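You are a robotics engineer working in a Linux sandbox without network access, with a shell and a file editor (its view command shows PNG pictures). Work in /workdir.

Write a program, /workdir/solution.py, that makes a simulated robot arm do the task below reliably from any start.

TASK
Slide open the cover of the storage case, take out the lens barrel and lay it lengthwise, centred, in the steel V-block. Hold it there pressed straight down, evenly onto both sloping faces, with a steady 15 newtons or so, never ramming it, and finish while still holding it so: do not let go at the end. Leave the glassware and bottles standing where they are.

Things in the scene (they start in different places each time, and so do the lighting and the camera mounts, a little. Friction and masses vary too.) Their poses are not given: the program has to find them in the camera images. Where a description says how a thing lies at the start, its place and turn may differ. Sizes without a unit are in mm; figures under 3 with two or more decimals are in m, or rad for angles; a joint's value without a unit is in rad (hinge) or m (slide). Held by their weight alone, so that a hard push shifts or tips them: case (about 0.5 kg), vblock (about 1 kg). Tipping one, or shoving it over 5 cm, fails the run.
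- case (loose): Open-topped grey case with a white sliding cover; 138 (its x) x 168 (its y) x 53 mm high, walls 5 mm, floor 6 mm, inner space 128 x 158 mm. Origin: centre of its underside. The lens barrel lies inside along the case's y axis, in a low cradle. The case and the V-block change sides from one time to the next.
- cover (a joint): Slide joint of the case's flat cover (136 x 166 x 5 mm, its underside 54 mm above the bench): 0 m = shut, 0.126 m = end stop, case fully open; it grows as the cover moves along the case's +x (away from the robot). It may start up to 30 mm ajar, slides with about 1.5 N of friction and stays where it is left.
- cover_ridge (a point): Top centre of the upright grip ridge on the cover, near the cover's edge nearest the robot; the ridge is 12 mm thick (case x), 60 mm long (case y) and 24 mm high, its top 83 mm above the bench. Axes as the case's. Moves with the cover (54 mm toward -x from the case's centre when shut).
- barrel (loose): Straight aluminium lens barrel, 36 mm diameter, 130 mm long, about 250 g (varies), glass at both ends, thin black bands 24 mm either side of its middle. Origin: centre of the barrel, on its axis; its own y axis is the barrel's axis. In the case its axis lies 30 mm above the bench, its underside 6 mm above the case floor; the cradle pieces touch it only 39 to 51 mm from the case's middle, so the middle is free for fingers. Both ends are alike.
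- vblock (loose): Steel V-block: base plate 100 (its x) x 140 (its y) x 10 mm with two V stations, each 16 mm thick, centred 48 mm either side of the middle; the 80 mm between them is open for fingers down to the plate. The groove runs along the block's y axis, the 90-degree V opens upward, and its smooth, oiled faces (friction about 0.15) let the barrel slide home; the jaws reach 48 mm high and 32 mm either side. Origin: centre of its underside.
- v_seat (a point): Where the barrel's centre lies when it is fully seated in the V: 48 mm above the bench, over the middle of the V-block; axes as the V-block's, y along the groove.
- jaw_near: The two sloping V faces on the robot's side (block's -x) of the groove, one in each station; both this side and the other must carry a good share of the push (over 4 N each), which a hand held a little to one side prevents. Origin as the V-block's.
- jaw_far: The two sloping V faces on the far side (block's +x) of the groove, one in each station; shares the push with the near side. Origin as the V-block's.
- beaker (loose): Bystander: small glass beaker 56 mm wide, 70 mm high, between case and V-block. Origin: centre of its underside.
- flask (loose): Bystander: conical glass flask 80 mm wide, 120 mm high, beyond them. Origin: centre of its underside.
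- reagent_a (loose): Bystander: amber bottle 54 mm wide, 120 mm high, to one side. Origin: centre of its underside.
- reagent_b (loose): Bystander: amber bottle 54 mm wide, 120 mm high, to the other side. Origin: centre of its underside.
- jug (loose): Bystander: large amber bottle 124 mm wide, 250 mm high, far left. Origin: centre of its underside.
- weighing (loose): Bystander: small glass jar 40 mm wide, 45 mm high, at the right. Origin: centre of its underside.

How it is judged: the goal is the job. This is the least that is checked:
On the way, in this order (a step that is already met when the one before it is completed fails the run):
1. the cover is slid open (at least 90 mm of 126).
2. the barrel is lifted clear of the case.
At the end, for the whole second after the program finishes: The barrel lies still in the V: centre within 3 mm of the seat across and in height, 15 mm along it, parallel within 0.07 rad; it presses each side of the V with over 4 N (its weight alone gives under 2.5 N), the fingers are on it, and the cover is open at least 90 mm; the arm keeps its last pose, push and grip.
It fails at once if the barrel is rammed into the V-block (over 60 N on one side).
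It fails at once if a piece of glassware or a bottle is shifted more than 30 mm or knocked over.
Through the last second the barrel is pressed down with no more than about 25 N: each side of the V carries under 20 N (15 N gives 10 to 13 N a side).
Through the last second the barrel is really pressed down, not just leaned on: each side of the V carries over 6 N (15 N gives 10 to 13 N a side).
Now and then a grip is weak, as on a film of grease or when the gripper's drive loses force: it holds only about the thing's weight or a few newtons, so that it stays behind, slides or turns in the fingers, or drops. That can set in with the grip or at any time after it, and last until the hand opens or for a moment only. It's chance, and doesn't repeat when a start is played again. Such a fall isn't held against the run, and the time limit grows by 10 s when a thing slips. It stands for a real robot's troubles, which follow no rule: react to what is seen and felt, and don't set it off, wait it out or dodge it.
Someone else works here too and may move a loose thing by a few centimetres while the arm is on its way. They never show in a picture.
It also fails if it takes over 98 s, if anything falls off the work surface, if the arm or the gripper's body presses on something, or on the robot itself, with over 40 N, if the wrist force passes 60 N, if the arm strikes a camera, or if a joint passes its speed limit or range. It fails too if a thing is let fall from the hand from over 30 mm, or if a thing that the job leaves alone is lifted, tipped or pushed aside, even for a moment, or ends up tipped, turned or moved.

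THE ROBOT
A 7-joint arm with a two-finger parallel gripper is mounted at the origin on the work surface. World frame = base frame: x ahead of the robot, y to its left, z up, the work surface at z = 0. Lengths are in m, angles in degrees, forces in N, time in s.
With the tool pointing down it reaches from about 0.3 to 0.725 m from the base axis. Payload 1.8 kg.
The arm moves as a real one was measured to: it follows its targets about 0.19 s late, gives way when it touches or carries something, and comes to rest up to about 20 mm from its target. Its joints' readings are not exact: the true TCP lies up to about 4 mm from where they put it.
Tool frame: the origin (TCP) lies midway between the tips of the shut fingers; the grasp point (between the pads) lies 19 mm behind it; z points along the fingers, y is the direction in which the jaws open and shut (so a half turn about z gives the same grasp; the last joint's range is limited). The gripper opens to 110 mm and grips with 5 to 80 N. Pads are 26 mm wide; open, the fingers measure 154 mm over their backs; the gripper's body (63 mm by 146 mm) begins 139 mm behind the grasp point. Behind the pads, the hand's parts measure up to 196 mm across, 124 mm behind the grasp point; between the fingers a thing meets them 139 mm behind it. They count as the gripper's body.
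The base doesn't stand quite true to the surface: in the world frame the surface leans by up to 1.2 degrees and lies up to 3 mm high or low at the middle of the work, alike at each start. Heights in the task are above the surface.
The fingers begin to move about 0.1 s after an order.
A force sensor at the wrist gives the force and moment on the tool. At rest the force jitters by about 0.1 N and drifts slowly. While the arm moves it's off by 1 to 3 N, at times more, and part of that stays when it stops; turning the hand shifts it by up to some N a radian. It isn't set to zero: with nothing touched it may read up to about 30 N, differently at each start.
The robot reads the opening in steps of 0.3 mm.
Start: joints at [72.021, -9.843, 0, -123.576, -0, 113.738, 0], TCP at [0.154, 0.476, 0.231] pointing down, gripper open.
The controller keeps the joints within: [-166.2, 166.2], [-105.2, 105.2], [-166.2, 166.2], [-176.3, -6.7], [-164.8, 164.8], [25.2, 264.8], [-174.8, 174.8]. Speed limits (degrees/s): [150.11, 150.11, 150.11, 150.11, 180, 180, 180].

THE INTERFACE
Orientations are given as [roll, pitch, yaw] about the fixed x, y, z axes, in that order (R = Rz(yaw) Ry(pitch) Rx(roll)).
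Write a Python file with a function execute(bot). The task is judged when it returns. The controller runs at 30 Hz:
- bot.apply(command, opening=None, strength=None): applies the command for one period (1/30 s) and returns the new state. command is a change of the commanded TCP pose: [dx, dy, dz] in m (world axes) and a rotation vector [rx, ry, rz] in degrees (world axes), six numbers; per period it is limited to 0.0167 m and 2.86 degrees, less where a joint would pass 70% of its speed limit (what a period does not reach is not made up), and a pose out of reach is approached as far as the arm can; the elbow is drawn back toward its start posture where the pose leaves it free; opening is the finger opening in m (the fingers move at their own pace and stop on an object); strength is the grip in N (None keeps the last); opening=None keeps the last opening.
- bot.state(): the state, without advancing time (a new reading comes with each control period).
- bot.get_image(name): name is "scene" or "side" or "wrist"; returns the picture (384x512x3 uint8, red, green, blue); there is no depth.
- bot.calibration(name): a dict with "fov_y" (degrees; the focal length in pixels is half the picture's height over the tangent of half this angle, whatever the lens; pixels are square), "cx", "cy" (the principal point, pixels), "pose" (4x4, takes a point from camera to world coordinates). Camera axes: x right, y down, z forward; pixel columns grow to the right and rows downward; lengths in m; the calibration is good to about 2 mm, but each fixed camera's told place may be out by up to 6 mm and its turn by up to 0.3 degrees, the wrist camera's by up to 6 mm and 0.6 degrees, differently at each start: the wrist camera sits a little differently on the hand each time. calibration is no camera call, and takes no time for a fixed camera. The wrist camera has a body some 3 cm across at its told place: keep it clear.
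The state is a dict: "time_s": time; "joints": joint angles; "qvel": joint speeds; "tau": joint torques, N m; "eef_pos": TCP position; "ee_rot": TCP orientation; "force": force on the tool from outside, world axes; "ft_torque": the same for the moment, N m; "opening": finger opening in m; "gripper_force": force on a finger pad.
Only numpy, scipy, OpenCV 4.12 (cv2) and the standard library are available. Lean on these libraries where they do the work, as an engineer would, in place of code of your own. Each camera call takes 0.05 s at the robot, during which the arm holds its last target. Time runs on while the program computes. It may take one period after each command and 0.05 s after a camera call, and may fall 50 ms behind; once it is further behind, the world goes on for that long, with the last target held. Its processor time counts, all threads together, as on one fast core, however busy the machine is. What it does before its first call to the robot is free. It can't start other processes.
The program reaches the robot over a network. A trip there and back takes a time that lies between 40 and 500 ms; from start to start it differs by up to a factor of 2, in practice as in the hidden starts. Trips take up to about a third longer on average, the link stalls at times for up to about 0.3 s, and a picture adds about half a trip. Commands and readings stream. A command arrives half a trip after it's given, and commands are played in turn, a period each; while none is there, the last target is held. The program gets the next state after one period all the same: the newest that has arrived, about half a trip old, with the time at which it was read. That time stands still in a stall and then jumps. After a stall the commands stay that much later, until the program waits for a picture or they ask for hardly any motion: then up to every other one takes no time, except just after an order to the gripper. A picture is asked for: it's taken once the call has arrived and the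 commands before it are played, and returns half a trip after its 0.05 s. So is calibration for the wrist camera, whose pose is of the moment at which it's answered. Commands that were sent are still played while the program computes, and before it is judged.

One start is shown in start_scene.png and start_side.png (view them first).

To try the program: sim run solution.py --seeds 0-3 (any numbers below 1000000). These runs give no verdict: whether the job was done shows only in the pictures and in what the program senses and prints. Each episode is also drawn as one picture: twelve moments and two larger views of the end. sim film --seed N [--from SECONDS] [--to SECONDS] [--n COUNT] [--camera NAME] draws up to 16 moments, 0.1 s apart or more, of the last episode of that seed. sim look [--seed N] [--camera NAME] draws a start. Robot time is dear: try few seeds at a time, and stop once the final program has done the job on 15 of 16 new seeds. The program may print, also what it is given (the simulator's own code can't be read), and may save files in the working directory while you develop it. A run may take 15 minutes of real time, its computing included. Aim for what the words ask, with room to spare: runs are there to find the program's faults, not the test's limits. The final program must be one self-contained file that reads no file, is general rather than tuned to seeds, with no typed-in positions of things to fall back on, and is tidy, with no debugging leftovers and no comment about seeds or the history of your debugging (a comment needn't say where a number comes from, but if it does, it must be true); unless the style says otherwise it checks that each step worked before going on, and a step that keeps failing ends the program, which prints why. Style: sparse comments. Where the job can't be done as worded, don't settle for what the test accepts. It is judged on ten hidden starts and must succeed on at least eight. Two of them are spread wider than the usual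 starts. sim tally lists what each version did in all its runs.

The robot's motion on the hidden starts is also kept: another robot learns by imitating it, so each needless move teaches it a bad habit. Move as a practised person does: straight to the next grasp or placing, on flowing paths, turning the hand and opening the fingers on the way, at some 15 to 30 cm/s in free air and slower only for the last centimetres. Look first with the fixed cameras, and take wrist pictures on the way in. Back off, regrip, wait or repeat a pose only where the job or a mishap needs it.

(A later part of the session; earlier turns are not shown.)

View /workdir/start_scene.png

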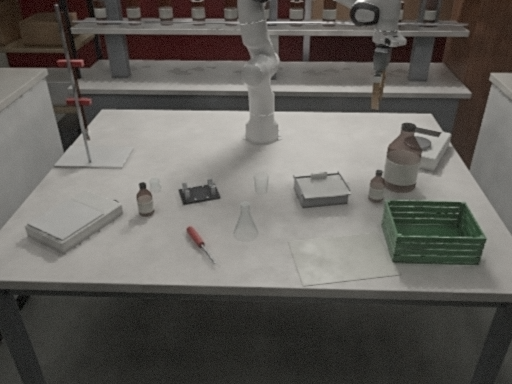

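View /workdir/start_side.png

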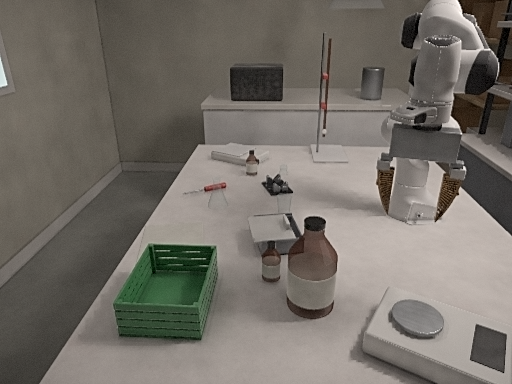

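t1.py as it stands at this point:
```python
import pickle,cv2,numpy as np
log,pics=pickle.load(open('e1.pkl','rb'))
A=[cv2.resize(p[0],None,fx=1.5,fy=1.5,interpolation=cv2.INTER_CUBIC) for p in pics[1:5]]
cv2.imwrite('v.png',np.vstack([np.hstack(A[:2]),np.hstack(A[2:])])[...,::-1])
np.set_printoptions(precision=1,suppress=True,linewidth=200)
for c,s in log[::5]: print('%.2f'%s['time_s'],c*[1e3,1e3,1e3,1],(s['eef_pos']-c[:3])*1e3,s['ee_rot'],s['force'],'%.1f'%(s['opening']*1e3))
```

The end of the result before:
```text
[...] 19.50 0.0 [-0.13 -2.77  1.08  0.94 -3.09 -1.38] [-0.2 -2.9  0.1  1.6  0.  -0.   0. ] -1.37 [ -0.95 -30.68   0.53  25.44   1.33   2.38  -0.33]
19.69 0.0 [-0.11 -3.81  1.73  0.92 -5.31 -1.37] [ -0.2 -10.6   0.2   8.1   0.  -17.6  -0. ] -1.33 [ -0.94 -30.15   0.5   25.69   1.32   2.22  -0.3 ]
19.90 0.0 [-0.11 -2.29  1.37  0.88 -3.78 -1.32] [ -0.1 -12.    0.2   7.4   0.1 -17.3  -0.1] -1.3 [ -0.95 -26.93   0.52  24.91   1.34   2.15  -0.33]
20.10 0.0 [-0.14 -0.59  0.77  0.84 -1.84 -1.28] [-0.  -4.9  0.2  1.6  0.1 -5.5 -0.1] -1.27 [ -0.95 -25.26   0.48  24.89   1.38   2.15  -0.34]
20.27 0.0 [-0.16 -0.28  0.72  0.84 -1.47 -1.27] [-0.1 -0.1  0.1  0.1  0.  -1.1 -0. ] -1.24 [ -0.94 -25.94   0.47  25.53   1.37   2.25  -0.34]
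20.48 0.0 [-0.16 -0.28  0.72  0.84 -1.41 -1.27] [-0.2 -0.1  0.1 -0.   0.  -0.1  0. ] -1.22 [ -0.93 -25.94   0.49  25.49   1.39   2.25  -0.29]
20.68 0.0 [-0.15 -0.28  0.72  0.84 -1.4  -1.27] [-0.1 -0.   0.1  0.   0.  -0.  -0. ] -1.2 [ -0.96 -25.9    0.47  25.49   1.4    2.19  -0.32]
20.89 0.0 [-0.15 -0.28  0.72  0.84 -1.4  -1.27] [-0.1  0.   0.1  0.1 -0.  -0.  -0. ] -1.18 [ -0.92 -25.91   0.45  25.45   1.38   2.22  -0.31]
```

```bash
cd /workdir; cat > t3.py <<'E'
import pickle,cv2,numpy as np
log,pics=pickle.load(open('e1.pkl','rb'))
def z(im,x,y,w=160,h=180,f=5): return cv2.resize(np.clip(im[y:y+h,x:x+w]*1.4,0,255).astype('u1'),None,fx=f,fy=f,interpolation=cv2.INTER_CUBIC)
cv2.imwrite('v.png',np.hstack([z(pics[2][0],220,90),z(pics[4][0],190,120)])[...,::-1])
for k in (0,1,4):
  o=pickle.load(open(f'd/s{k}.pkl','rb'))
  for n,(a,b) in (('wrist',(300,340)),('scene',(265,310))):
    g=cv2.GaussianBlur(o[n][0].mean(2),(0,0),1.5,sigmaY=.7);d=-np.gradient(g,axis=0)[a:b]
    xs=np.arange(10,450 if n=='wrist' else 505);i=d[1:-1,xs].argmax(0)+1
    y=i+.5*(d[i-1,xs]-d[i+1,xs])/(d[i-1,xs]-2*d[i,xs]+d[i+1,xs])
    m=np.ones(len(xs),bool)
    for t in (8,4,2,1,.5): p=np.polyfit((xs[m]-256)/256,y[m],2);m=abs(np.polyval(p,(xs-256)/256)-y)<t
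    print(n,p,m.mean())
E
python3 t3.py
```

View /workdir/v.png

```text
wrist [ -3.57291452 -13.39941264  21.60090618] 0.1318181818181818
scene [-0.03539946  9.21980275 17.46483598] 1.0
wrist [-8.14076705 -7.44541931 17.15212131] 0.40454545454545454
scene [-0.03905004  5.59764565 18.8049496 ] 1.0
wrist [12.3266543  13.01187582  4.14953231] 0.2159090909090909
scene [ 0.22573784  4.82544314 20.38973597] 1.0
```

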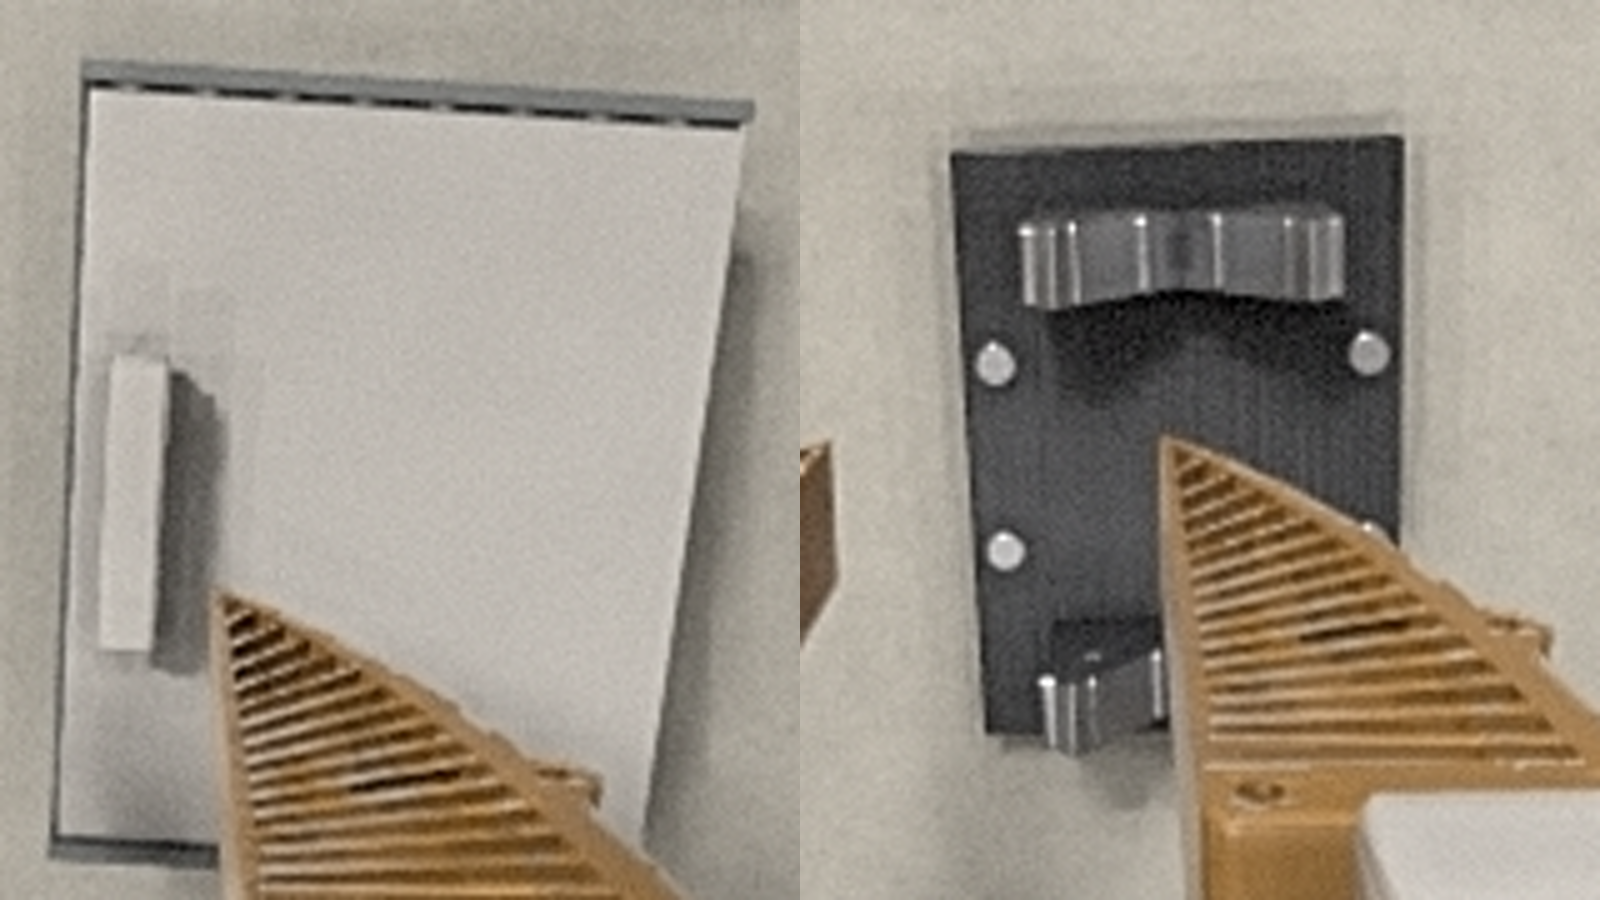

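```bash
cd /workdir; cat > t4.py <<'E'
import pickle,cv2,numpy as np
from scipy.spatial.transform import Rotation as R
np.set_printoptions(precision=1,suppress=True)
log,pics=pickle.load(open('e1.pkl','rb'))
def bp(c,u,v,z,T=None):
    T=c['pose'] if T is None else T
    f=192/np.tan(np.radians(c['fov_y'])/2);d=T[:3,:3]@[(u-c['cx'])/f,(v-c['cy'])/f,1];return (T[:3,3]+d*(z-T[2,3])/d[2])*1e3
c=pics[2][1]
for u,v,z in [(88,88,.059),(742,128,.059),(58,833,.059),(83,60,.059),(755,103,.059),(50,857,.059),(113,355,.083),(168,360,.083),(100,649,.083),(153,650,.083)]: print(bp(c,220+u/5-.5,90+v/5-.5,z))
c=pics[4][1];print()
for u,v,z in [(950,153,.01),(1403,136,.01),(986,734,.01),(995,365,.012),(1368,353,.012),(1005,550,.012)]: print(bp(c,190+(u-800)/5-.5,120+v/5-.5,z))
s=pics[0][2];c=pics[0][1];T=np.eye(4);T[:3,:3]=R.from_euler('xyz',s['ee_rot'],degrees=True).as_matrix();T[:3,3]=s['eef_pos'];H=np.linalg.inv(T)@c['pose'];np.set_printoptions(precision=5);print(H)
def z(im,x,y,w=256,h=150,f=6): return cv2.resize(np.clip(im[y:y+h,x:x+w]*1.4,0,255).astype('u1'),None,fx=f,fy=f,interpolation=cv2.INTER_CUBIC)
cv2.imwrite('v.png',np.vstack([z(pics[0][0],100,190,h=110),z(pics[3][0],100,190,h=110)])[...,::-1])
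E
python3 t4.py
```

View /workdir/v.png

```text
[429.1 298.7  59. ]
[557.7 251.4  59. ]
[371.2 140.6  59. ]
[429.8 304.3  59. ]
[561.3 255.6  59. ]
[367.4 135.3  59. ]
[419.4 246.1  83. ]
[429.6 242.   83. ]
[398.3 188.2  83. ]
[408.9 184.8  83. ]

[432.5 -19.1  10. ]
[531.1  -0.7  10. ]
[ 457.8 -157.1   10. ]
[448.7 -65.   12. ]
[532.  -49.4  12. ]
[ 456.6 -108.7   12. ]
[[-0.0005  -0.97975 -0.20024  0.06661]
 [ 1.      -0.00054  0.00016  0.02429]
 [-0.00027 -0.20024  0.97975 -0.22189]
 [ 0.       0.       0.       1.     ]]
```

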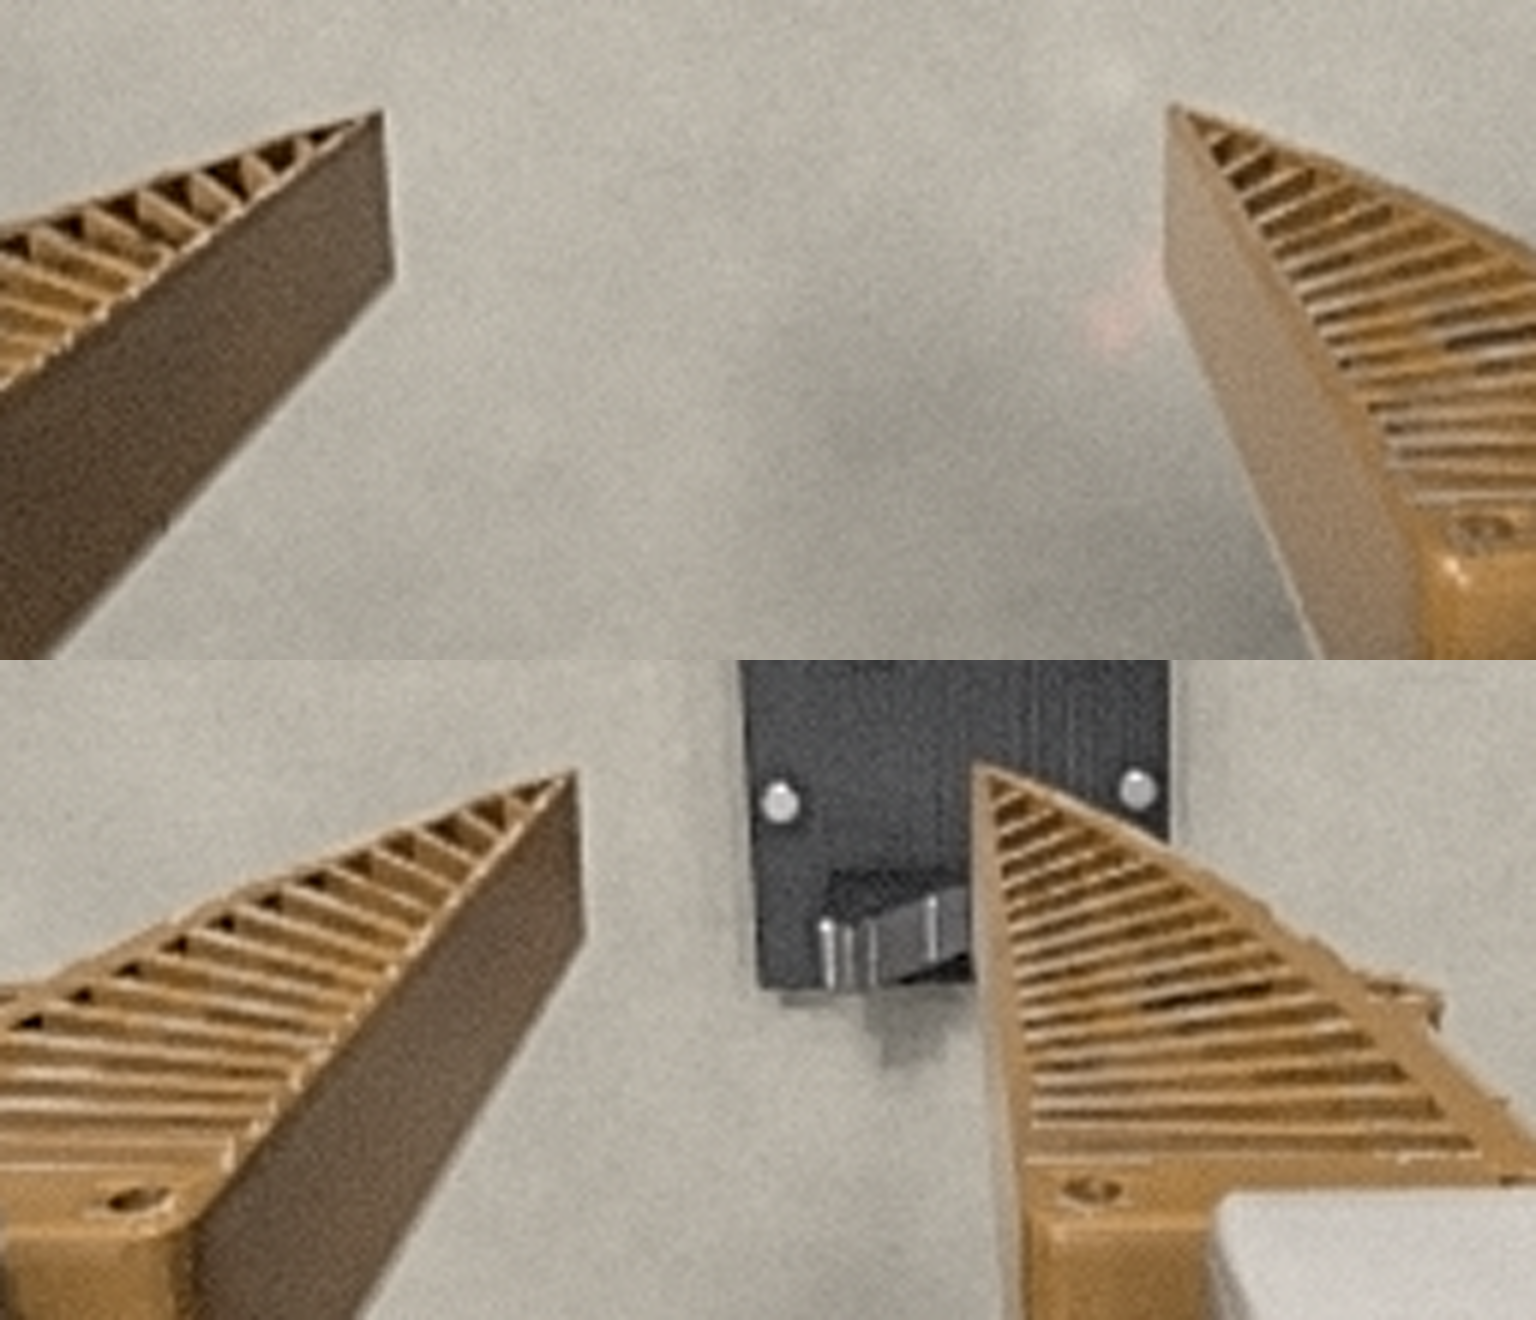

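```bash
cd /workdir; cat > p2.py <<'E'
import numpy as np, cv2, pickle
from collections import deque
from scipy.spatial.transform import Rotation as Rot
DT=1/30
DH=list(zip([0,0,0,.0825,-.0825,0,.088],[.333,0,.316,0,.384,0,0],np.radians([0,-90,90,90,-90,90,90])))
PLAY=np.radians([.15,.5,.55,.5,1.1,1.1])
def jac(s):
    T=np.eye(4);o=[];z=[]
    for (a,d,al),t in zip(DH,np.radians(s['joints'])):
        ca,sa,c,n=np.cos(al),np.sin(al),np.cos(t),np.sin(t)
        T=T@np.array([[c,-n,0,a],[n*ca,c*ca,-sa,-d*sa],[n*sa,c*sa,ca,d*ca],[0,0,0,1]]);o.append(T[:3,3]);z.append(T[:3,2])
    z=np.array(z)
    return np.vstack([np.cross(z,s['eef_pos']-np.array(o)).T,z.T])[:,[0,1,3,4,5,6]]
def down(y): return Rot.from_euler('xyz',[np.pi,0,y])
class Arm:
    def __init__(s,bot):
        s.bot=bot;s.s=bot.state();s.ref=np.r_[s.s['eef_pos'],np.radians(s.s['ee_rot'][2])]
        s.cp=s.ref[:3].copy();s.cr=down(s.ref[3]);s.play=np.zeros(6);s.trim=np.zeros(6);s.hist=deque([s.ref]*18,18);s.log=[];s.push=np.zeros(3);s.contact=False
    def step(s,ref,op=None,st=None):
        J=jac(s.s);d=ref-s.ref;s.ref=ref.copy();s.hist.append(s.ref)
        s.play=np.clip(s.play+np.linalg.solve(J,np.r_[d[:3],0,0,d[3]])*4,-PLAY,PLAY)
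        H=np.array(s.hist);near=H[np.linalg.norm(H[:,:3]-s.s['eef_pos'],axis=1).argmin()]
        e=np.r_[near[:3]-s.s['eef_pos'],(down(near[3])*Rot.from_euler('xyz',s.s['ee_rot'],degrees=True).inv()).as_rotvec()]
        v=np.linalg.norm(H[-1,:2]-H[0,:2])/(17*DT)
        if s.contact: e[:3]=0
        s.trim+=1.5*DT*np.clip(e,-np.r_[[.008]*3,[.03]*3],np.r_[[.008]*3,[.03]*3])/(1+(v/.08)**2)
        off=J@s.play+s.trim
        p=ref[:3]+off[:3]+s.push;r=Rot.from_rotvec(off[3:])*down(ref[3])
        s.s=s.bot.apply(np.r_[p-s.cp,(r*s.cr.inv()).as_rotvec(degrees=True)],op,st);s.cp,s.cr=p,r
        s.log.append((ref.copy(),s.s,p,r.as_rotvec(),s.trim.copy()))
    def move(s,legs,op=None,st=None,hold=0):
        pts=[s.ref];t=[0]
        for p,v in legs:
            p=np.array(p);t.append(t[-1]+max(np.linalg.norm(p[:3]-pts[-1][:3])/v,abs(p[3]-pts[-1][3])/.9,1e-3));pts.append(p)
        w=np.hanning(15);w/=w.sum();tt=np.arange(-13,t[-1]/DT+14)*DT
        P=np.stack([np.convolve(np.interp(tt,t,c),w,'valid') for c in np.array(pts).T],1)
        for p in list(P)+[P[-1]]*hold: s.step(p,op,st)
def execute(bot):
    a=Arm(bot);pics=[]
    def pic():
        im=bot.get_image('wrist');s=a.s=bot.state();pics.append((im,s,bot.get_image('scene') if 0 else None));print(len(a.log),(s['eef_pos']-a.ref[:3])*1e3,s['ee_rot'],np.degrees(a.ref[3]),s['opening'],s['gripper_force'])
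    def fr(cx,cy,yaw):
        yaw=np.radians(yaw);c,s=np.cos(yaw),np.sin(yaw)
        return lambda x,y,z:np.array([cx+c*x-s*y,cy+s*x+c*y,z,yaw+np.pi/2])
    C=fr(.464,.200,-20.2);V=fr(.494,-.075,10.5)
    a.move([(C(-.105,0,.125),.28)],.056,hold=4);pic()
    a.move([(C(-.105,0,.070),.12),(C(-.075,0,.070),.06),(C(.02,0,.070),.1)],hold=6);pic()
    a.move([(C(0,0,.062),.1),(C(0,0,.016),.07)],hold=15);pic()
    a.move([(a.ref,1)],0,50,hold=10);pic()
    a.move([(C(0,0,.125),.18),(V(0,0,.125),.25),(V(0,0,.075),.15)],hold=4);pic()
    a.move([(V(0,0,.045),.08)],hold=10)
    f0=np.mean([l[1]['force'] for l in a.log[-5:]],0);print(f0,len(a.log))
    for i in range(60):
        a.step(a.ref-[0,0,.02*DT,0])
        if a.s['force'][2]-f0[2]>2.5: break
    a.contact=True;print('contact',len(a.log))
    for i in range(180):
        f=a.s['force']-f0-[0,0,17.5];a.push+=np.clip(f*[.002,.002,.0025],-.025,.025)*DT;a.step(a.ref)
    pic()
    pickle.dump((a.log,pics),open('/workdir/e2.pkl','wb'))
E
sim run p2.py --seeds 0; cat > t1.py <<'E'
import pickle,cv2,numpy as np
log,pics=pickle.load(open('e2.pkl','rb'))
A=[cv2.resize(p[0][40:330,100:400],None,fx=1.8,fy=1.8,interpolation=cv2.INTER_CUBIC) for p in pics]
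cv2.imwrite('v.png',np.vstack([np.hstack(A[:3]),np.hstack(A[3:])])[...,::-1])
np.set_printoptions(precision=1,suppress=True,linewidth=200)
for i,(c,s,p,r,t) in list(enumerate(log))[::5]: print(i,'%.2f'%s['time_s'],c*[1e3,1e3,1e3,57.3],(s['eef_pos']-c[:3])*1e3,(p-c[:3])*1e3,s['ee_rot'],s['force']-log[0][1]['force'],(s['ft_torque']-log[0][1]['ft_torque'])*10,'%.1f %.1f'%(s['opening']*1e3,s['gripper_force']))
E
python3 t1.py
```

View /workdir/v.png

```text
seed 0: ran (20.45 s)
  peaks (forces smoothed over 0.04 s; joint_speed as a share of its limit): {'wrist_N': 17.49, 'joint_speed': 0.32}
  printed:
    53 [-3.78433406 -4.94927263 -5.4400015 ] [-179.47862369    0.52302265   69.89712657] 69.8 0.055942 0.0
    130 [-2.03168966 -0.17822438 -0.58402221] [-179.9623773     0.27836443   69.734386  ] 69.8 0.055942 0.810521211255093
    185 [ 3.25393119 -0.85834807  0.70843582] [ 1.79700009e+02 -6.94073523e-02  7.01731385e+01] 69.8 0.055942 2.626323194563156
    209 [ 3.17991483 -0.83888435  0.57432349] [179.84377261  -0.25650829  69.97603884] 69.8 0.032689 50.45226218654534
    288 [-11.69153011   1.96104534 -12.37814729] [-1.78577198e+02  9.22746452e-02  1.00623934e+02] 100.5 0.032689 49.86594184374553
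    [  7.46402402  16.66422887 -31.05977894] 323
    contact 349
    529 [0.44015571 1.82207079 4.70319085] [1.79577354e+02 1.35509328e-01 1.00524686e+02] 100.5 0.032689 50.0886321690632
seed 0 drawn, picture: /workdir/pics/film_14_0.png
1 run
0 0.00 [153.8 474.1 229.6  72. ] [ 0.  0. -0.] [ 0. -0.  0.] [180.    0.2  72. ] [0. 0. 0.] [0. 0. 0.] 110.5 0.0
5 0.14 [157.4 470.1 227.9  72. ] [-3.5  4.   1.8] [2.3 2.9 1.5] [180.    0.2  72. ] [0.1 0.1 0. ] [ 0.1 -0.  -0. ] 110.5 0.0
10 0.27 [177.7 447.3 217.9  71.8] [-23.8  26.7  11.7] [2.5 2.8 1.5] [-180.     0.2   72. ] [0.1 0.1 0.2] [ 0.3 -0.  -0.1] 84.6 0.0
15 0.48 [206.9 414.5 203.4  71.5] [-48.3  55.9  22.4] [3.  2.7 1.6] [-179.9    0.2   72.1] [-1.   0.9  0.5] [ 1.3  1.4 -0. ] 56.3 0.0
20 0.64 [236.4 381.3 188.8  71.2] [-58.6  72.4  27.4] [4.4 2.  1.6] [-179.7    0.4   71.9] [-1.4  2.4  0.5] [1.5 1.2 0.1] 55.9 0.0
25 0.81 [265.8 348.2 174.3  70.9] [-54.3  72.9  27.6] [4.4 1.5 1.5] [-179.7    0.5   71.4] [-1.2  0.1 -0.4] [ 0.3 -0.3  0. ] 55.9 0.0
30 0.98 [295.3 315.1 159.7  70.5] [-49.3  67.9  27.2] [4.1 1.2 1.5] [-179.8    0.5   71. ] [-0.5 -0.7 -1.1] [-0.2 -0.7  0.1] 55.9 0.0
35 1.15 [324.8 282.  145.1  70.2] [-51.4  67.3  28.1] [3.9 0.8 1.4] [-179.8    0.4   70.7] [0.4 0.2 0. ] [-0.1 -0.   0.1] 55.9 0.0
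40 1.29 [352.3 251.1 131.5  69.9] [-55.6  69.6  29.6] [ 3.3  0.1 -0. ] [-179.8    0.2   70.5] [-1.1 -0.3 -0. ] [-0.   0.   0.1] 55.9 0.0
45 1.46 [364.7 237.1 125.4  69.8] [-40.5  49.7  21.9] [ 1.4 -2.2 -6. ] [-179.8   -0.    70.3] [ 0.2 -0.1 -0.8] [-0.5 -0.4 -0.1] 55.9 0.0
50 1.64 [365.5 236.3 125.   69.8] [-15.4  15.    9. ] [ 0.9 -2.4 -6. ] [-179.6   -0.3   69.9] [ 1.3 -0.9  1.5] [-2.  -1.3 -0.1] 55.9 0.0
55 2.05 [365.5 236.3 124.8  69.8] [-4.5 -3.7 -5.6] [ 1.  -2.2 -5.5] [-179.6    0.6   70.1] [ 0.3  0.2 -0.2] [ 0.  -0.1  0.1] 55.9 0.0
60 2.23 [365.5 236.3 118.6  69.8] [-5.2 -2.4  0.8] [ 0.7  0.2 -5. ] [-179.6    0.6   70.4] [-0.2  0.2 -0.2] [ 0.  -0.2  0.1] 55.9 0.0
65 2.39 [365.5 236.3 101.   69.8] [-4.1 -2.7 18.8] [ 1.3  1.6 -5.1] [-179.8    0.6   70.3] [-0.2 -0.1 -0.3] [-0.   0.2 -0. ] 55.9 0.0
70 2.56 [365.8 236.1  81.7  69.8] [-2.2 -1.4 33.8] [ 2.1  2.2 -5. ] [179.9   0.2  70. ] [0.  0.  1.2] [-0.1 -0.1  0.1] 55.9 0.0
75 2.72 [370.2 234.5  71.1  69.8] [-6.   1.2 29.2] [ 6.4  4.4 -1.4] [179.9  -0.1  69.7] [ 0.3  1.  -0.5] [-0.1  0.3  0. ] 55.9 0.0
80 2.89 [379.1 231.2  70.   69.8] [-14.6   3.9   9. ] [11.8  7.2  2.9] [180.    0.   69.6] [-0.4 -0.6 -0.3] [-0.2  0.8 -0.1] 55.9 0.0
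85 3.06 [388.7 227.7  70.   69.8] [-16.2   7.4  -0.1] [10.4  5.9  2.3] [179.7  -0.3  69.6] [-2.   0.6  1.3] [ 0.4  8.6 -0.4] 55.9 1.6
90 3.22 [401.  223.2  70.   69.8] [-20.2  10.2   1.2] [7.4 3.4 1.3] [179.7  -0.6  69.5] [-1.9 -0.   0.3] [ 0.9  6.  -0. ] 55.9 0.7
95 3.38 [416.3 217.6  70.   69.8] [-26.   12.7   2.5] [ 2.7  0.2 -0.4] [179.6  -0.8  69.5] [-1.9  0.6 -0.1] [1.5 6.  0.1] 55.9 0.8
100 3.55 [431.9 211.8  70.   69.8] [-30.4  13.7   2.3] [ 0.9 -1.  -1.2] [179.5  -0.9  69.6] [-1.6  0.7  0.7] [2.6 5.5 0.2] 55.9 1.1
105 3.73 [447.6 206.   70.   69.8] [-32.5  12.6   2.2] [ 0.8 -1.  -1.5] [179.7  -0.6  69.6] [-2.2  1.3  1.6] [3.5 4.8 0.2] 55.9 1.2
110 3.89 [463.2 200.3  70.   69.8] [-33.6  11.6   2.1] [ 0.6 -0.9 -1.8] [179.8  -0.3  69.7] [-1.3  1.3  1.2] [3.4 4.8 0.3] 55.9 1.2
115 4.05 [477.2 195.1  70.   69.8] [-33.   10.9   2. ] [ 0.5 -0.6 -2. ] [179.9  -0.2  69.7] [-1.4  1.3  1.9] [3.4 4.9 0.3] 55.9 1.2
120 4.22 [482.6 193.2  70.   69.8] [-22.3   6.9   1.9] [ 0.5 -0.3 -2.4] [179.9  -0.1  69.7] [-1.3  0.7  2.1] [3.5 4.6 0.3] 55.9 1.3
125 4.39 [482.8 193.1  70.   69.8] [-8.9  2.1  1.7] [ 0.4 -0.  -2.7] [179.9  -0.   69.7] [-1.6  1.3  2.4] [2.4 3.7 0.2] 55.9 1.4
130 4.79 [482.8 193.1  70.   69.8] [-2.2 -0.1 -0.8] [ 0.4  0.3 -3. ] [-179.9    0.3   69.7] [-1.   0.3  1.3] [ 0.5  2.6 -0. ] 55.9 0.8
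135 4.94 [481.  193.7  69.3  69.8] [-0.5 -0.7 -0.3] [-4.6  1.3 -5. ] [-179.9    0.3   69.7] [-1.4  0.3  2.2] [ 0.6  4.  -0. ] 55.9 1.4
140 5.12 [471.7 197.2  64.8  69.8] [ 8.7 -3.9  4.1] [6.6 4.1 1.6] [-179.9    0.3   69.8] [-1.6 -0.3  1.2] [-0.4  3.7 -0.1] 55.9 0.8
145 5.28 [464.6 199.8  55.8  69.8] [15.  -4.3 12.7] [ 2.6  2.4 -6.8] [-179.9    0.2   69.7] [ 0.3 -0.7  0.1] [-0.6 -0.3  0.1] 55.9 0.0
150 5.46 [464.  200.   44.4  69.8] [11.5  1.3 19.7] [ 1.5  3.2 -7.2] [179.9  -0.   69.5] [0.3 0.1 1. ] [ 0.3 -0.9 -0. ] 55.9 0.0
155 5.62 [464.  200.   32.7  69.8] [ 0.6  2.5 18.7] [ 0.8  2.2 -6.7] [-179.7    0.3   69.6] [-0.8  0.5  0.1] [ 0.2  0.7 -0.1] 55.9 0.0
160 5.77 [464.  200.   21.7  69.8] [ 1.3  2.1 21.3] [ 0.7  1.4 -6.6] [179.9   0.1  69.5] [ 1.3 -0.2  2.7] [-0.1 -4.3  0.3] 55.9 1.4
165 5.95 [464.  200.   16.4  69.8] [ 3.7  0.3 17.5] [-0.1  1.  -6.6] [179.6  -0.   69.9] [ 1.5 -0.4  3.8] [-2.1 -4.7  0.2] 55.9 2.3
170 6.12 [464.  200.   16.   69.8] [ 3.7 -0.5  7.6] [-1.2  0.9 -6.6] [179.5  -0.   70.2] [1.  0.1 2.6] [-1.8 -5.6  0.2] 55.9 2.3
175 6.29 [464.  200.   16.   69.8] [ 3.5 -1.   1.5] [-2.2  1.  -6.7] [179.6   0.   70.3] [ 1.1 -0.5  2.9] [-1.6 -5.8  0.3] 55.9 2.5
180 6.46 [464.  200.   16.   69.8] [ 3.4 -1.   0.8] [-3.   1.2 -6.7] [179.6   0.   70.3] [ 1.6 -0.2  3. ] [-1.6 -6.2  0.2] 55.9 2.5
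185 6.86 [464.  200.   16.   69.8] [ 3.2 -0.9  0.7] [-3.9  1.5 -6.8] [179.7  -0.1  70.2] [ 2.  -0.2  3.4] [-2.  -7.8  0.2] 55.9 2.7
190 7.03 [464.  200.   16.   69.8] [ 3.3 -0.8  0.7] [-4.7  1.7 -7. ] [179.7  -0.1  70.2] [ 2.  -0.2  2.8] [-2.1 -7.6  0.2] 55.9 2.5
195 7.17 [464.  200.   16.   69.8] [ 3.3 -1.1  0.6] [-5.6  1.9 -7.2] [179.7  -0.1  70. ] [ 0.4 -1.4  7.1] [-6.1 -2.8 -0.2] 32.7 50.7
200 7.36 [464.  200.   16.   69.8] [ 3.3 -1.   0.6] [-6.4  2.2 -7.3] [179.8  -0.2  70. ] [ 0.5 -1.8  7. ] [-6.8 -1.5  0.3] 32.7 50.5
205 7.53 [464.  200.   16.   69.8] [ 3.2 -0.9  0.6] [-7.3  2.4 -7.5] [179.8  -0.2  70. ] [ 0.6 -2.   7.6] [-7.7 -1.9  0.4] 32.7 50.6
210 7.91 [464.  200.   16.   69.8] [ 3.2 -0.8  0.5] [-8.1  2.7 -7.4] [179.8  -0.3  70. ] [ 0.8 -2.4  7.8] [-9.1 -2.2  0.2] 32.7 50.5
215 8.08 [464.  200.   22.2  69.8] [ 3.2 -0.8 -5.6] [-12.1   0.4   0.2] [179.9  -0.3  70. ] [ 0.9 -2.5  7.8] [-9.5 -2.4  0.3] 32.7 50.5
220 8.25 [464.  200.   46.   69.8] [  2.7  -0.2 -29.3] [-4.5  0.9  5.1] [179.9  -0.3  70. ] [ 2.7 -1.2  1.7] [-4.7 -7.9  0.1] 32.7 49.9
225 8.42 [464.  200.   76.   69.8] [ -2.    0.7 -56.4] [-4.7  0.8  5.1] [-179.6    0.1   70. ] [-0.4 -0.  -3.7] [-0.4  0.1  0. ] 32.7 49.9
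230 8.58 [464.1 199.  105.3  69.9] [ -4.7   3.4 -66.8] [-4.   0.3  5.5] [-179.     0.4   69. ] [-0.1  0.1 -4.5] [-0.6 -0.1 -0.1] 32.7 49.9
235 8.74 [466.  181.9 122.9  71.8] [ -5.3  23.  -54. ] [-13.6  -5.4  -2. ] [-178.9   -0.    68.6] [ 1.2  0.3 -2.4] [-0.4 -0.7 -0.1] 32.7 49.9
240 8.91 [470.2 143.4 125.   76.1] [ -9.   60.1 -24.1] [-10.   -5.1  -1.4] [-179.1   -0.3   69.5] [ 0.8  1.  -0.5] [ 1.9 -2.4 -0.1] 32.7 49.9
245 9.08 [474.7 102.  125.   80.7] [-16.2  80.8  -8.1] [-4.1 -2.9 -0.1] [-179.     0.1   72.6] [-1.9  1.2 -0.8] [2.2 1.1 0. ] 32.7 49.9
250 9.23 [479.2  60.5 125.   85.4] [-15.3  85.9  -7. ] [-0.4 -1.6  0.9] [-179.1    0.2   76.2] [-0.5  1.  -3. ] [ 0.7 -0.6 -0. ] 32.7 49.9
255 9.42 [483.7  19.1 125.   90. ] [-12.8  76.3  -8.1] [-0.5 -1.8  1. ] [-178.9    0.1   80.9] [-0.3 -0.4 -1.7] [-0.9 -0.8 -0.1] 32.7 49.9
260 9.58 [488.3 -22.3 125.   94.6] [-11.6  75.9  -7.3] [-0.9 -2.1  1.1] [-179.1   -0.2   85.4] [ 0.2  0.1 -2.6] [-0.4 -0.9 -0. ] 32.7 49.9
265 9.74 [492.3 -59.6 122.5  98.8] [-12.8  78.9  -4.2] [-1.5 -2.8 -4.6] [-179.2   -0.3   89.1] [-0.5 -0.2 -2.5] [-0.5 -0.9 -0.1] 32.7 49.9
270 9.92 [493.9 -74.4 106.4 100.4] [-13.7  59.2  11.6] [-4.4  0.4 -6.6] [-179.3   -0.6   93.7] [-1.   1.3 -3.5] [ 0.6 -0.7 -0.1] 32.7 49.9
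275 10.07 [494.  -75.   84.3 100.5] [-15.3  27.   31.5] [-3.9  0.4 -6.1] [-179.4   -0.7   97.2] [-0.9  0.1 -2.7] [-1.5 -0.8  0.1] 32.7 49.9
280 10.24 [494.  -75.   75.4 100.5] [-16.    1.4  28.3] [-3.  -0.1 -5.4] [-179.2   -0.5   99.2] [-2.5 -0.7 -1.2] [-2.5 -0.4  0.1] 32.7 49.9
285 10.42 [494.  -75.   75.  100.5] [-13.9  -1.7   6.5] [-1.5  0.  -5.3] [-178.9   -0.2  100. ] [-1.1  0.  -2.5] [-0.2 -1.   0.1] 32.7 49.9
290 10.87 [494.  -75.   74.9 100.5] [-10.9   1.2 -12.1] [ 0.  -0.3 -4.1] [-178.7    0.1  100.6] [-1.4 -0.1 -2.4] [ 0.9 -0.9  0. ] 32.7 49.9
295 11.03 [494.  -75.   70.7 100.5] [-10.6   0.4  -7.8] [ 2.1 -0.3 -2.1] [-178.8    0.1  100.6] [-1.2 -0.  -2.4] [ 0.7 -0.8  0.1] 32.7 49.9
300 11.18 [494.  -75.   59.  100.5] [-9.5  0.3  4.1] [ 4.1 -0.  -1.4] [-179.     0.1  100.6] [-1.7  0.1 -2.9] [ 0.7 -0.6  0.1] 32.7 49.9
305 11.35 [494.  -75.   48.1 100.5] [-6.6  0.8 15.1] [ 6.1  0.3 -1.2] [-179.5    0.   100.6] [-1.6 -0.1 -1.9] [ 0.6 -0.5  0. ] 32.7 49.9
310 11.53 [494.  -75.   45.  100.5] [-3.8  1.5 10.5] [ 7.3  0.1 -1.2] [179.9  -0.1 100.6] [-1.2 -0.3 -2.5] [ 0.5 -0.3  0.2] 32.7 49.9
315 11.70 [494.  -75.   45.  100.5] [-3.5  1.7 -0.3] [ 8.  -0.4 -1.1] [-180.    -0.1  100.7] [-1.2 -0.4 -2.6] [ 0.5 -0.2  0.3] 32.7 49.9
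320 11.87 [494.  -75.   45.  100.5] [-3.4  1.5 -5.8] [ 8.8 -0.9 -0.3] [-179.8   -0.   100.7] [-1.4 -0.1 -3. ] [ 0.7 -0.1  0.2] 32.7 49.9
325 12.03 [494.  -75.   43.  100.5] [-3.1  1.3 -4.2] [ 9.6 -1.   1. ] [-179.9   -0.1  100.6] [-1.  -0.2 -2.6] [ 0.7 -0.   0.2] 32.7 49.9
330 12.18 [494.  -75.   39.7 100.5] [-2.9  1.  -0.9] [10.4 -0.8  1.6] [-179.9   -0.1  100.6] [-1.   0.  -2.6] [ 0.5 -0.1  0.2] 32.7 49.9
335 12.36 [494.  -75.   36.3 100.5] [-2.3  1.1  2.6] [11.2 -0.6  1.6] [179.9  -0.1 100.5] [-1.   0.2 -2.7] [0.5 0.1 0.2] 32.7 49.9
340 12.53 [494.  -75.   33.  100.5] [-1.4  1.4  5.3] [11.7 -0.6  1.6] [179.8  -0.1 100.6] [-1.2  0.4 -2.4] [0.5 0.1 0. ] 32.7 49.9
345 12.70 [494.  -75.   29.7 100.5] [-0.8  1.7  5.8] [11.9 -1.   1.6] [179.8  -0.1 100.6] [-1.2 -0.3 -2.5] [0.6 0.1 0.2] 32.7 49.9
350 12.87 [494.  -75.   27.7 100.5] [-0.7  1.7  5.2] [11.8 -1.2  0. ] [179.8  -0.1 100.6] [-3.8  0.3  2.7] [ 1.2  9.1 -0.1] 32.7 49.9
355 13.03 [494.  -75.   27.7 100.5] [-0.7  1.7  5.1] [11.  -1.  -4.2] [179.8  -0.1 100.6] [-3.8  0.4  5.1] [1.7 9.3 0.4] 32.7 50.0
360 13.18 [494.  -75.   27.7 100.5] [-0.7  1.7  5.1] [10.  -0.8 -7.8] [179.8  -0.1 100.6] [-4.1  0.4  6.4] [ 1.3 10.3  0.4] 32.7 50.0
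365 13.37 [494.  -75.   27.7 100.5] [-0.7  1.8  5.1] [  9.   -0.7 -11. ] [179.8  -0.2 100.6] [-4.7  0.2  8. ] [ 0.7 12.3  0.7] 32.7 50.0
370 13.53 [494.  -75.   27.7 100.5] [-0.5  1.8  5. ] [  7.7  -0.6 -13.5] [179.8  -0.2 100.6] [-5.1  0.5  9.7] [ 0.8 13.3  0.3] 32.7 50.0
375 13.70 [494.  -75.   27.7 100.5] [0.3 1.7 4.9] [  6.4  -0.4 -15.2] [179.6  -0.2 100.6] [-5.2  0.  11.4] [ 0.7 14.2  0.4] 32.7 50.1
380 13.85 [494.  -75.   27.7 100.5] [0.6 1.8 4.9] [  4.9  -0.4 -16.1] [179.6  -0.2 100.6] [-5.7  0.1 13.5] [ 0.5 15.9  0.4] 32.7 50.1
385 14.02 [494.  -75.   27.7 100.5] [0.8 1.8 4.8] [  3.3  -0.3 -16.2] [179.5  -0.2 100.5] [-6.   0.  15.1] [ 0.4 16.7  0.4] 32.7 50.1
390 14.19 [494.  -75.   27.7 100.5] [0.8 1.8 4.8] [  1.7  -0.3 -15.8] [179.5  -0.2 100.5] [-6.  -0.1 16.2] [-0.1 17.1  0.7] 32.7 50.1
395 14.37 [494.  -75.   27.7 100.5] [0.7 1.8 4.8] [  0.   -0.3 -15. ] [179.5  -0.2 100.5] [-6.2 -0.1 16.8] [-0.4 17.2  0.9] 32.7 50.1
400 14.53 [494.  -75.   27.7 100.5] [0.7 1.8 4.8] [ -1.6  -0.3 -14.1] [179.5  -0.3 100.5] [-5.4 -0.4 16.4] [-1.1 15.3  0.9] 32.7 50.1
405 14.68 [494.  -75.   27.7 100.5] [0.7 1.8 4.8] [ -3.   -0.4 -13.4] [179.5  -0.3 100.5] [-4.8 -0.5 15.4] [-1.6 12.9  0.9] 32.7 50.1
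410 14.86 [494.  -75.   27.7 100.5] [0.7 1.8 4.8] [ -4.1  -0.5 -13.2] [179.5  -0.3 100.5] [-4.1 -0.5 14.5] [-1.3 10.5  0.2] 32.7 50.1
415 15.02 [494.  -75.   27.7 100.5] [0.6 1.8 4.8] [ -5.1  -0.6 -13.3] [179.4  -0.2 100.6] [-3.7 -0.4 14.1] [-0.7  8.7 -0.6] 32.7 50.1
420 15.20 [494.  -75.   27.7 100.5] [0.6 1.8 4.8] [ -5.8  -0.7 -13.5] [179.4  -0.2 100.7] [-3.3 -0.3 13.9] [-0.3  7.3 -0.9] 32.7 50.1
425 15.37 [494.  -75.   27.7 100.5] [0.6 1.8 4.8] [ -6.5  -0.7 -13.7] [179.5  -0.1 100.7] [-3.  -0.3 13.9] [-0.2  6.6 -0.8] 32.7 50.1
430 15.53 [494.  -75.   27.7 100.5] [0.6 1.8 4.8] [ -7.1  -0.8 -13.9] [179.5  -0.  100.6] [-3.  -0.3 14. ] [-0.   6.1 -0.7] 32.7 50.1
435 15.70 [494.  -75.   27.7 100.5] [0.6 1.8 4.8] [ -7.7  -0.8 -14.2] [179.5   0.1 100.6] [-2.8 -0.3 14.2] [ 0.2  5.5 -0.5] 32.7 50.1
440 15.86 [494.  -75.   27.7 100.5] [0.6 1.8 4.8] [ -8.3  -0.8 -14.3] [179.5   0.1 100.6] [-2.7 -0.2 14.2] [ 0.5  5.5 -0.5] 32.7 50.1
445 16.02 [494.  -75.   27.7 100.5] [0.6 1.8 4.8] [ -8.8  -0.9 -14.4] [179.5   0.1 100.6] [-2.6 -0.2 14.4] [ 0.6  5.5 -0.4] 32.7 50.1
450 16.20 [494.  -75.   27.7 100.5] [0.6 1.8 4.7] [ -9.3  -0.9 -14.5] [179.6   0.1 100.6] [-2.7 -0.1 14.5] [ 0.8  5.4 -0.3] 32.7 50.1
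455 16.34 [494.  -75.   27.7 100.5] [0.6 1.8 4.7] [ -9.8  -0.8 -14.4] [179.6   0.1 100.6] [-2.7 -0.1 14.5] [ 0.9  5.3 -0.2] 32.7 50.1
460 16.53 [494.  -75.   27.7 100.5] [0.6 1.8 4.7] [-10.4  -0.8 -14.4] [179.6   0.1 100.6] [-2.8 -0.  14.7] [ 0.9  5.4 -0.2] 32.7 50.1
465 16.70 [494.  -75.   27.7 100.5] [0.6 1.8 4.7] [-10.9  -0.8 -14.4] [179.6   0.1 100.6] [-2.7 -0.  14.7] [ 0.9  5.3 -0.2] 32.7 50.1
470 16.87 [494.  -75.   27.7 100.5] [0.6 1.8 4.7] [-11.5  -0.7 -14.3] [179.6   0.1 100.6] [-2.7  0.  14.7] [ 1.1  5.4 -0.1] 32.7 50.1
475 17.03 [494.  -75.   27.7 100.5] [0.5 1.8 4.7] [-12.   -0.7 -14.2] [179.6   0.1 100.6] [-2.7  0.  14.8] [ 1.1  5.3 -0. ] 32.7 50.1
480 17.20 [494.  -75.   27.7 100.5] [0.6 1.8 4.7] [-12.5  -0.7 -14.1] [179.6   0.1 100.6] [-2.6 -0.  14.8] [1.  5.4 0.1] 32.7 50.1
485 17.36 [494.  -75.   27.7 100.5] [0.6 1.8 4.7] [-13.   -0.6 -14. ] [179.6   0.1 100.6] [-2.7 -0.  14.8] [1.1 5.5 0.3] 32.7 50.1
490 17.52 [494.  -75.   27.7 100.5] [0.6 1.8 4.7] [-13.6  -0.6 -13.9] [179.6   0.1 100.6] [-2.7  0.1 14.8] [1.2 5.2 0.2] 32.7 50.1
495 17.69 [494.  -75.   27.7 100.5] [0.6 1.8 4.7] [-14.1  -0.5 -13.8] [179.6   0.1 100.6] [-2.7  0.1 14.7] [1.3 5.3 0.2] 32.7 50.1
500 17.87 [494.  -75.   27.7 100.5] [0.6 1.8 4.7] [-14.6  -0.5 -13.7] [179.6   0.1 100.6] [-2.7  0.  14.8] [1.3 5.5 0.3] 32.7 50.1
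505 18.02 [494.  -75.   27.7 100.5] [0.6 1.8 4.7] [-15.2  -0.4 -13.6] [179.6   0.1 100.5] [-2.6  0.1 14.9] [1.2 5.3 0.3] 32.7 50.1
510 18.20 [494.  -75.   27.7 100.5] [0.5 1.8 4.7] [-15.7  -0.4 -13.4] [179.6   0.1 100.5] [-2.7  0.1 14.8] [1.4 5.3 0. ] 32.7 50.1
515 18.35 [494.  -75.   27.7 100.5] [0.5 1.8 4.7] [-16.2  -0.3 -13.3] [179.6   0.1 100.5] [-2.3  0.  14.6] [1.1 4.3 0.3] 32.7 50.1
520 18.51 [494.  -75.   27.7 100.5] [0.5 1.8 4.7] [-16.6  -0.3 -13.3] [179.6   0.1 100.5] [-2.   0.  14.5] [0.9 3.1 0.4] 32.7 50.1
525 18.69 [494.  -75.   27.7 100.5] [0.5 1.8 4.7] [-16.8  -0.2 -13.3] [179.6   0.1 100.5] [-1.8 -0.1 14.2] [0.8 2.1 0.3] 32.7 50.1
```

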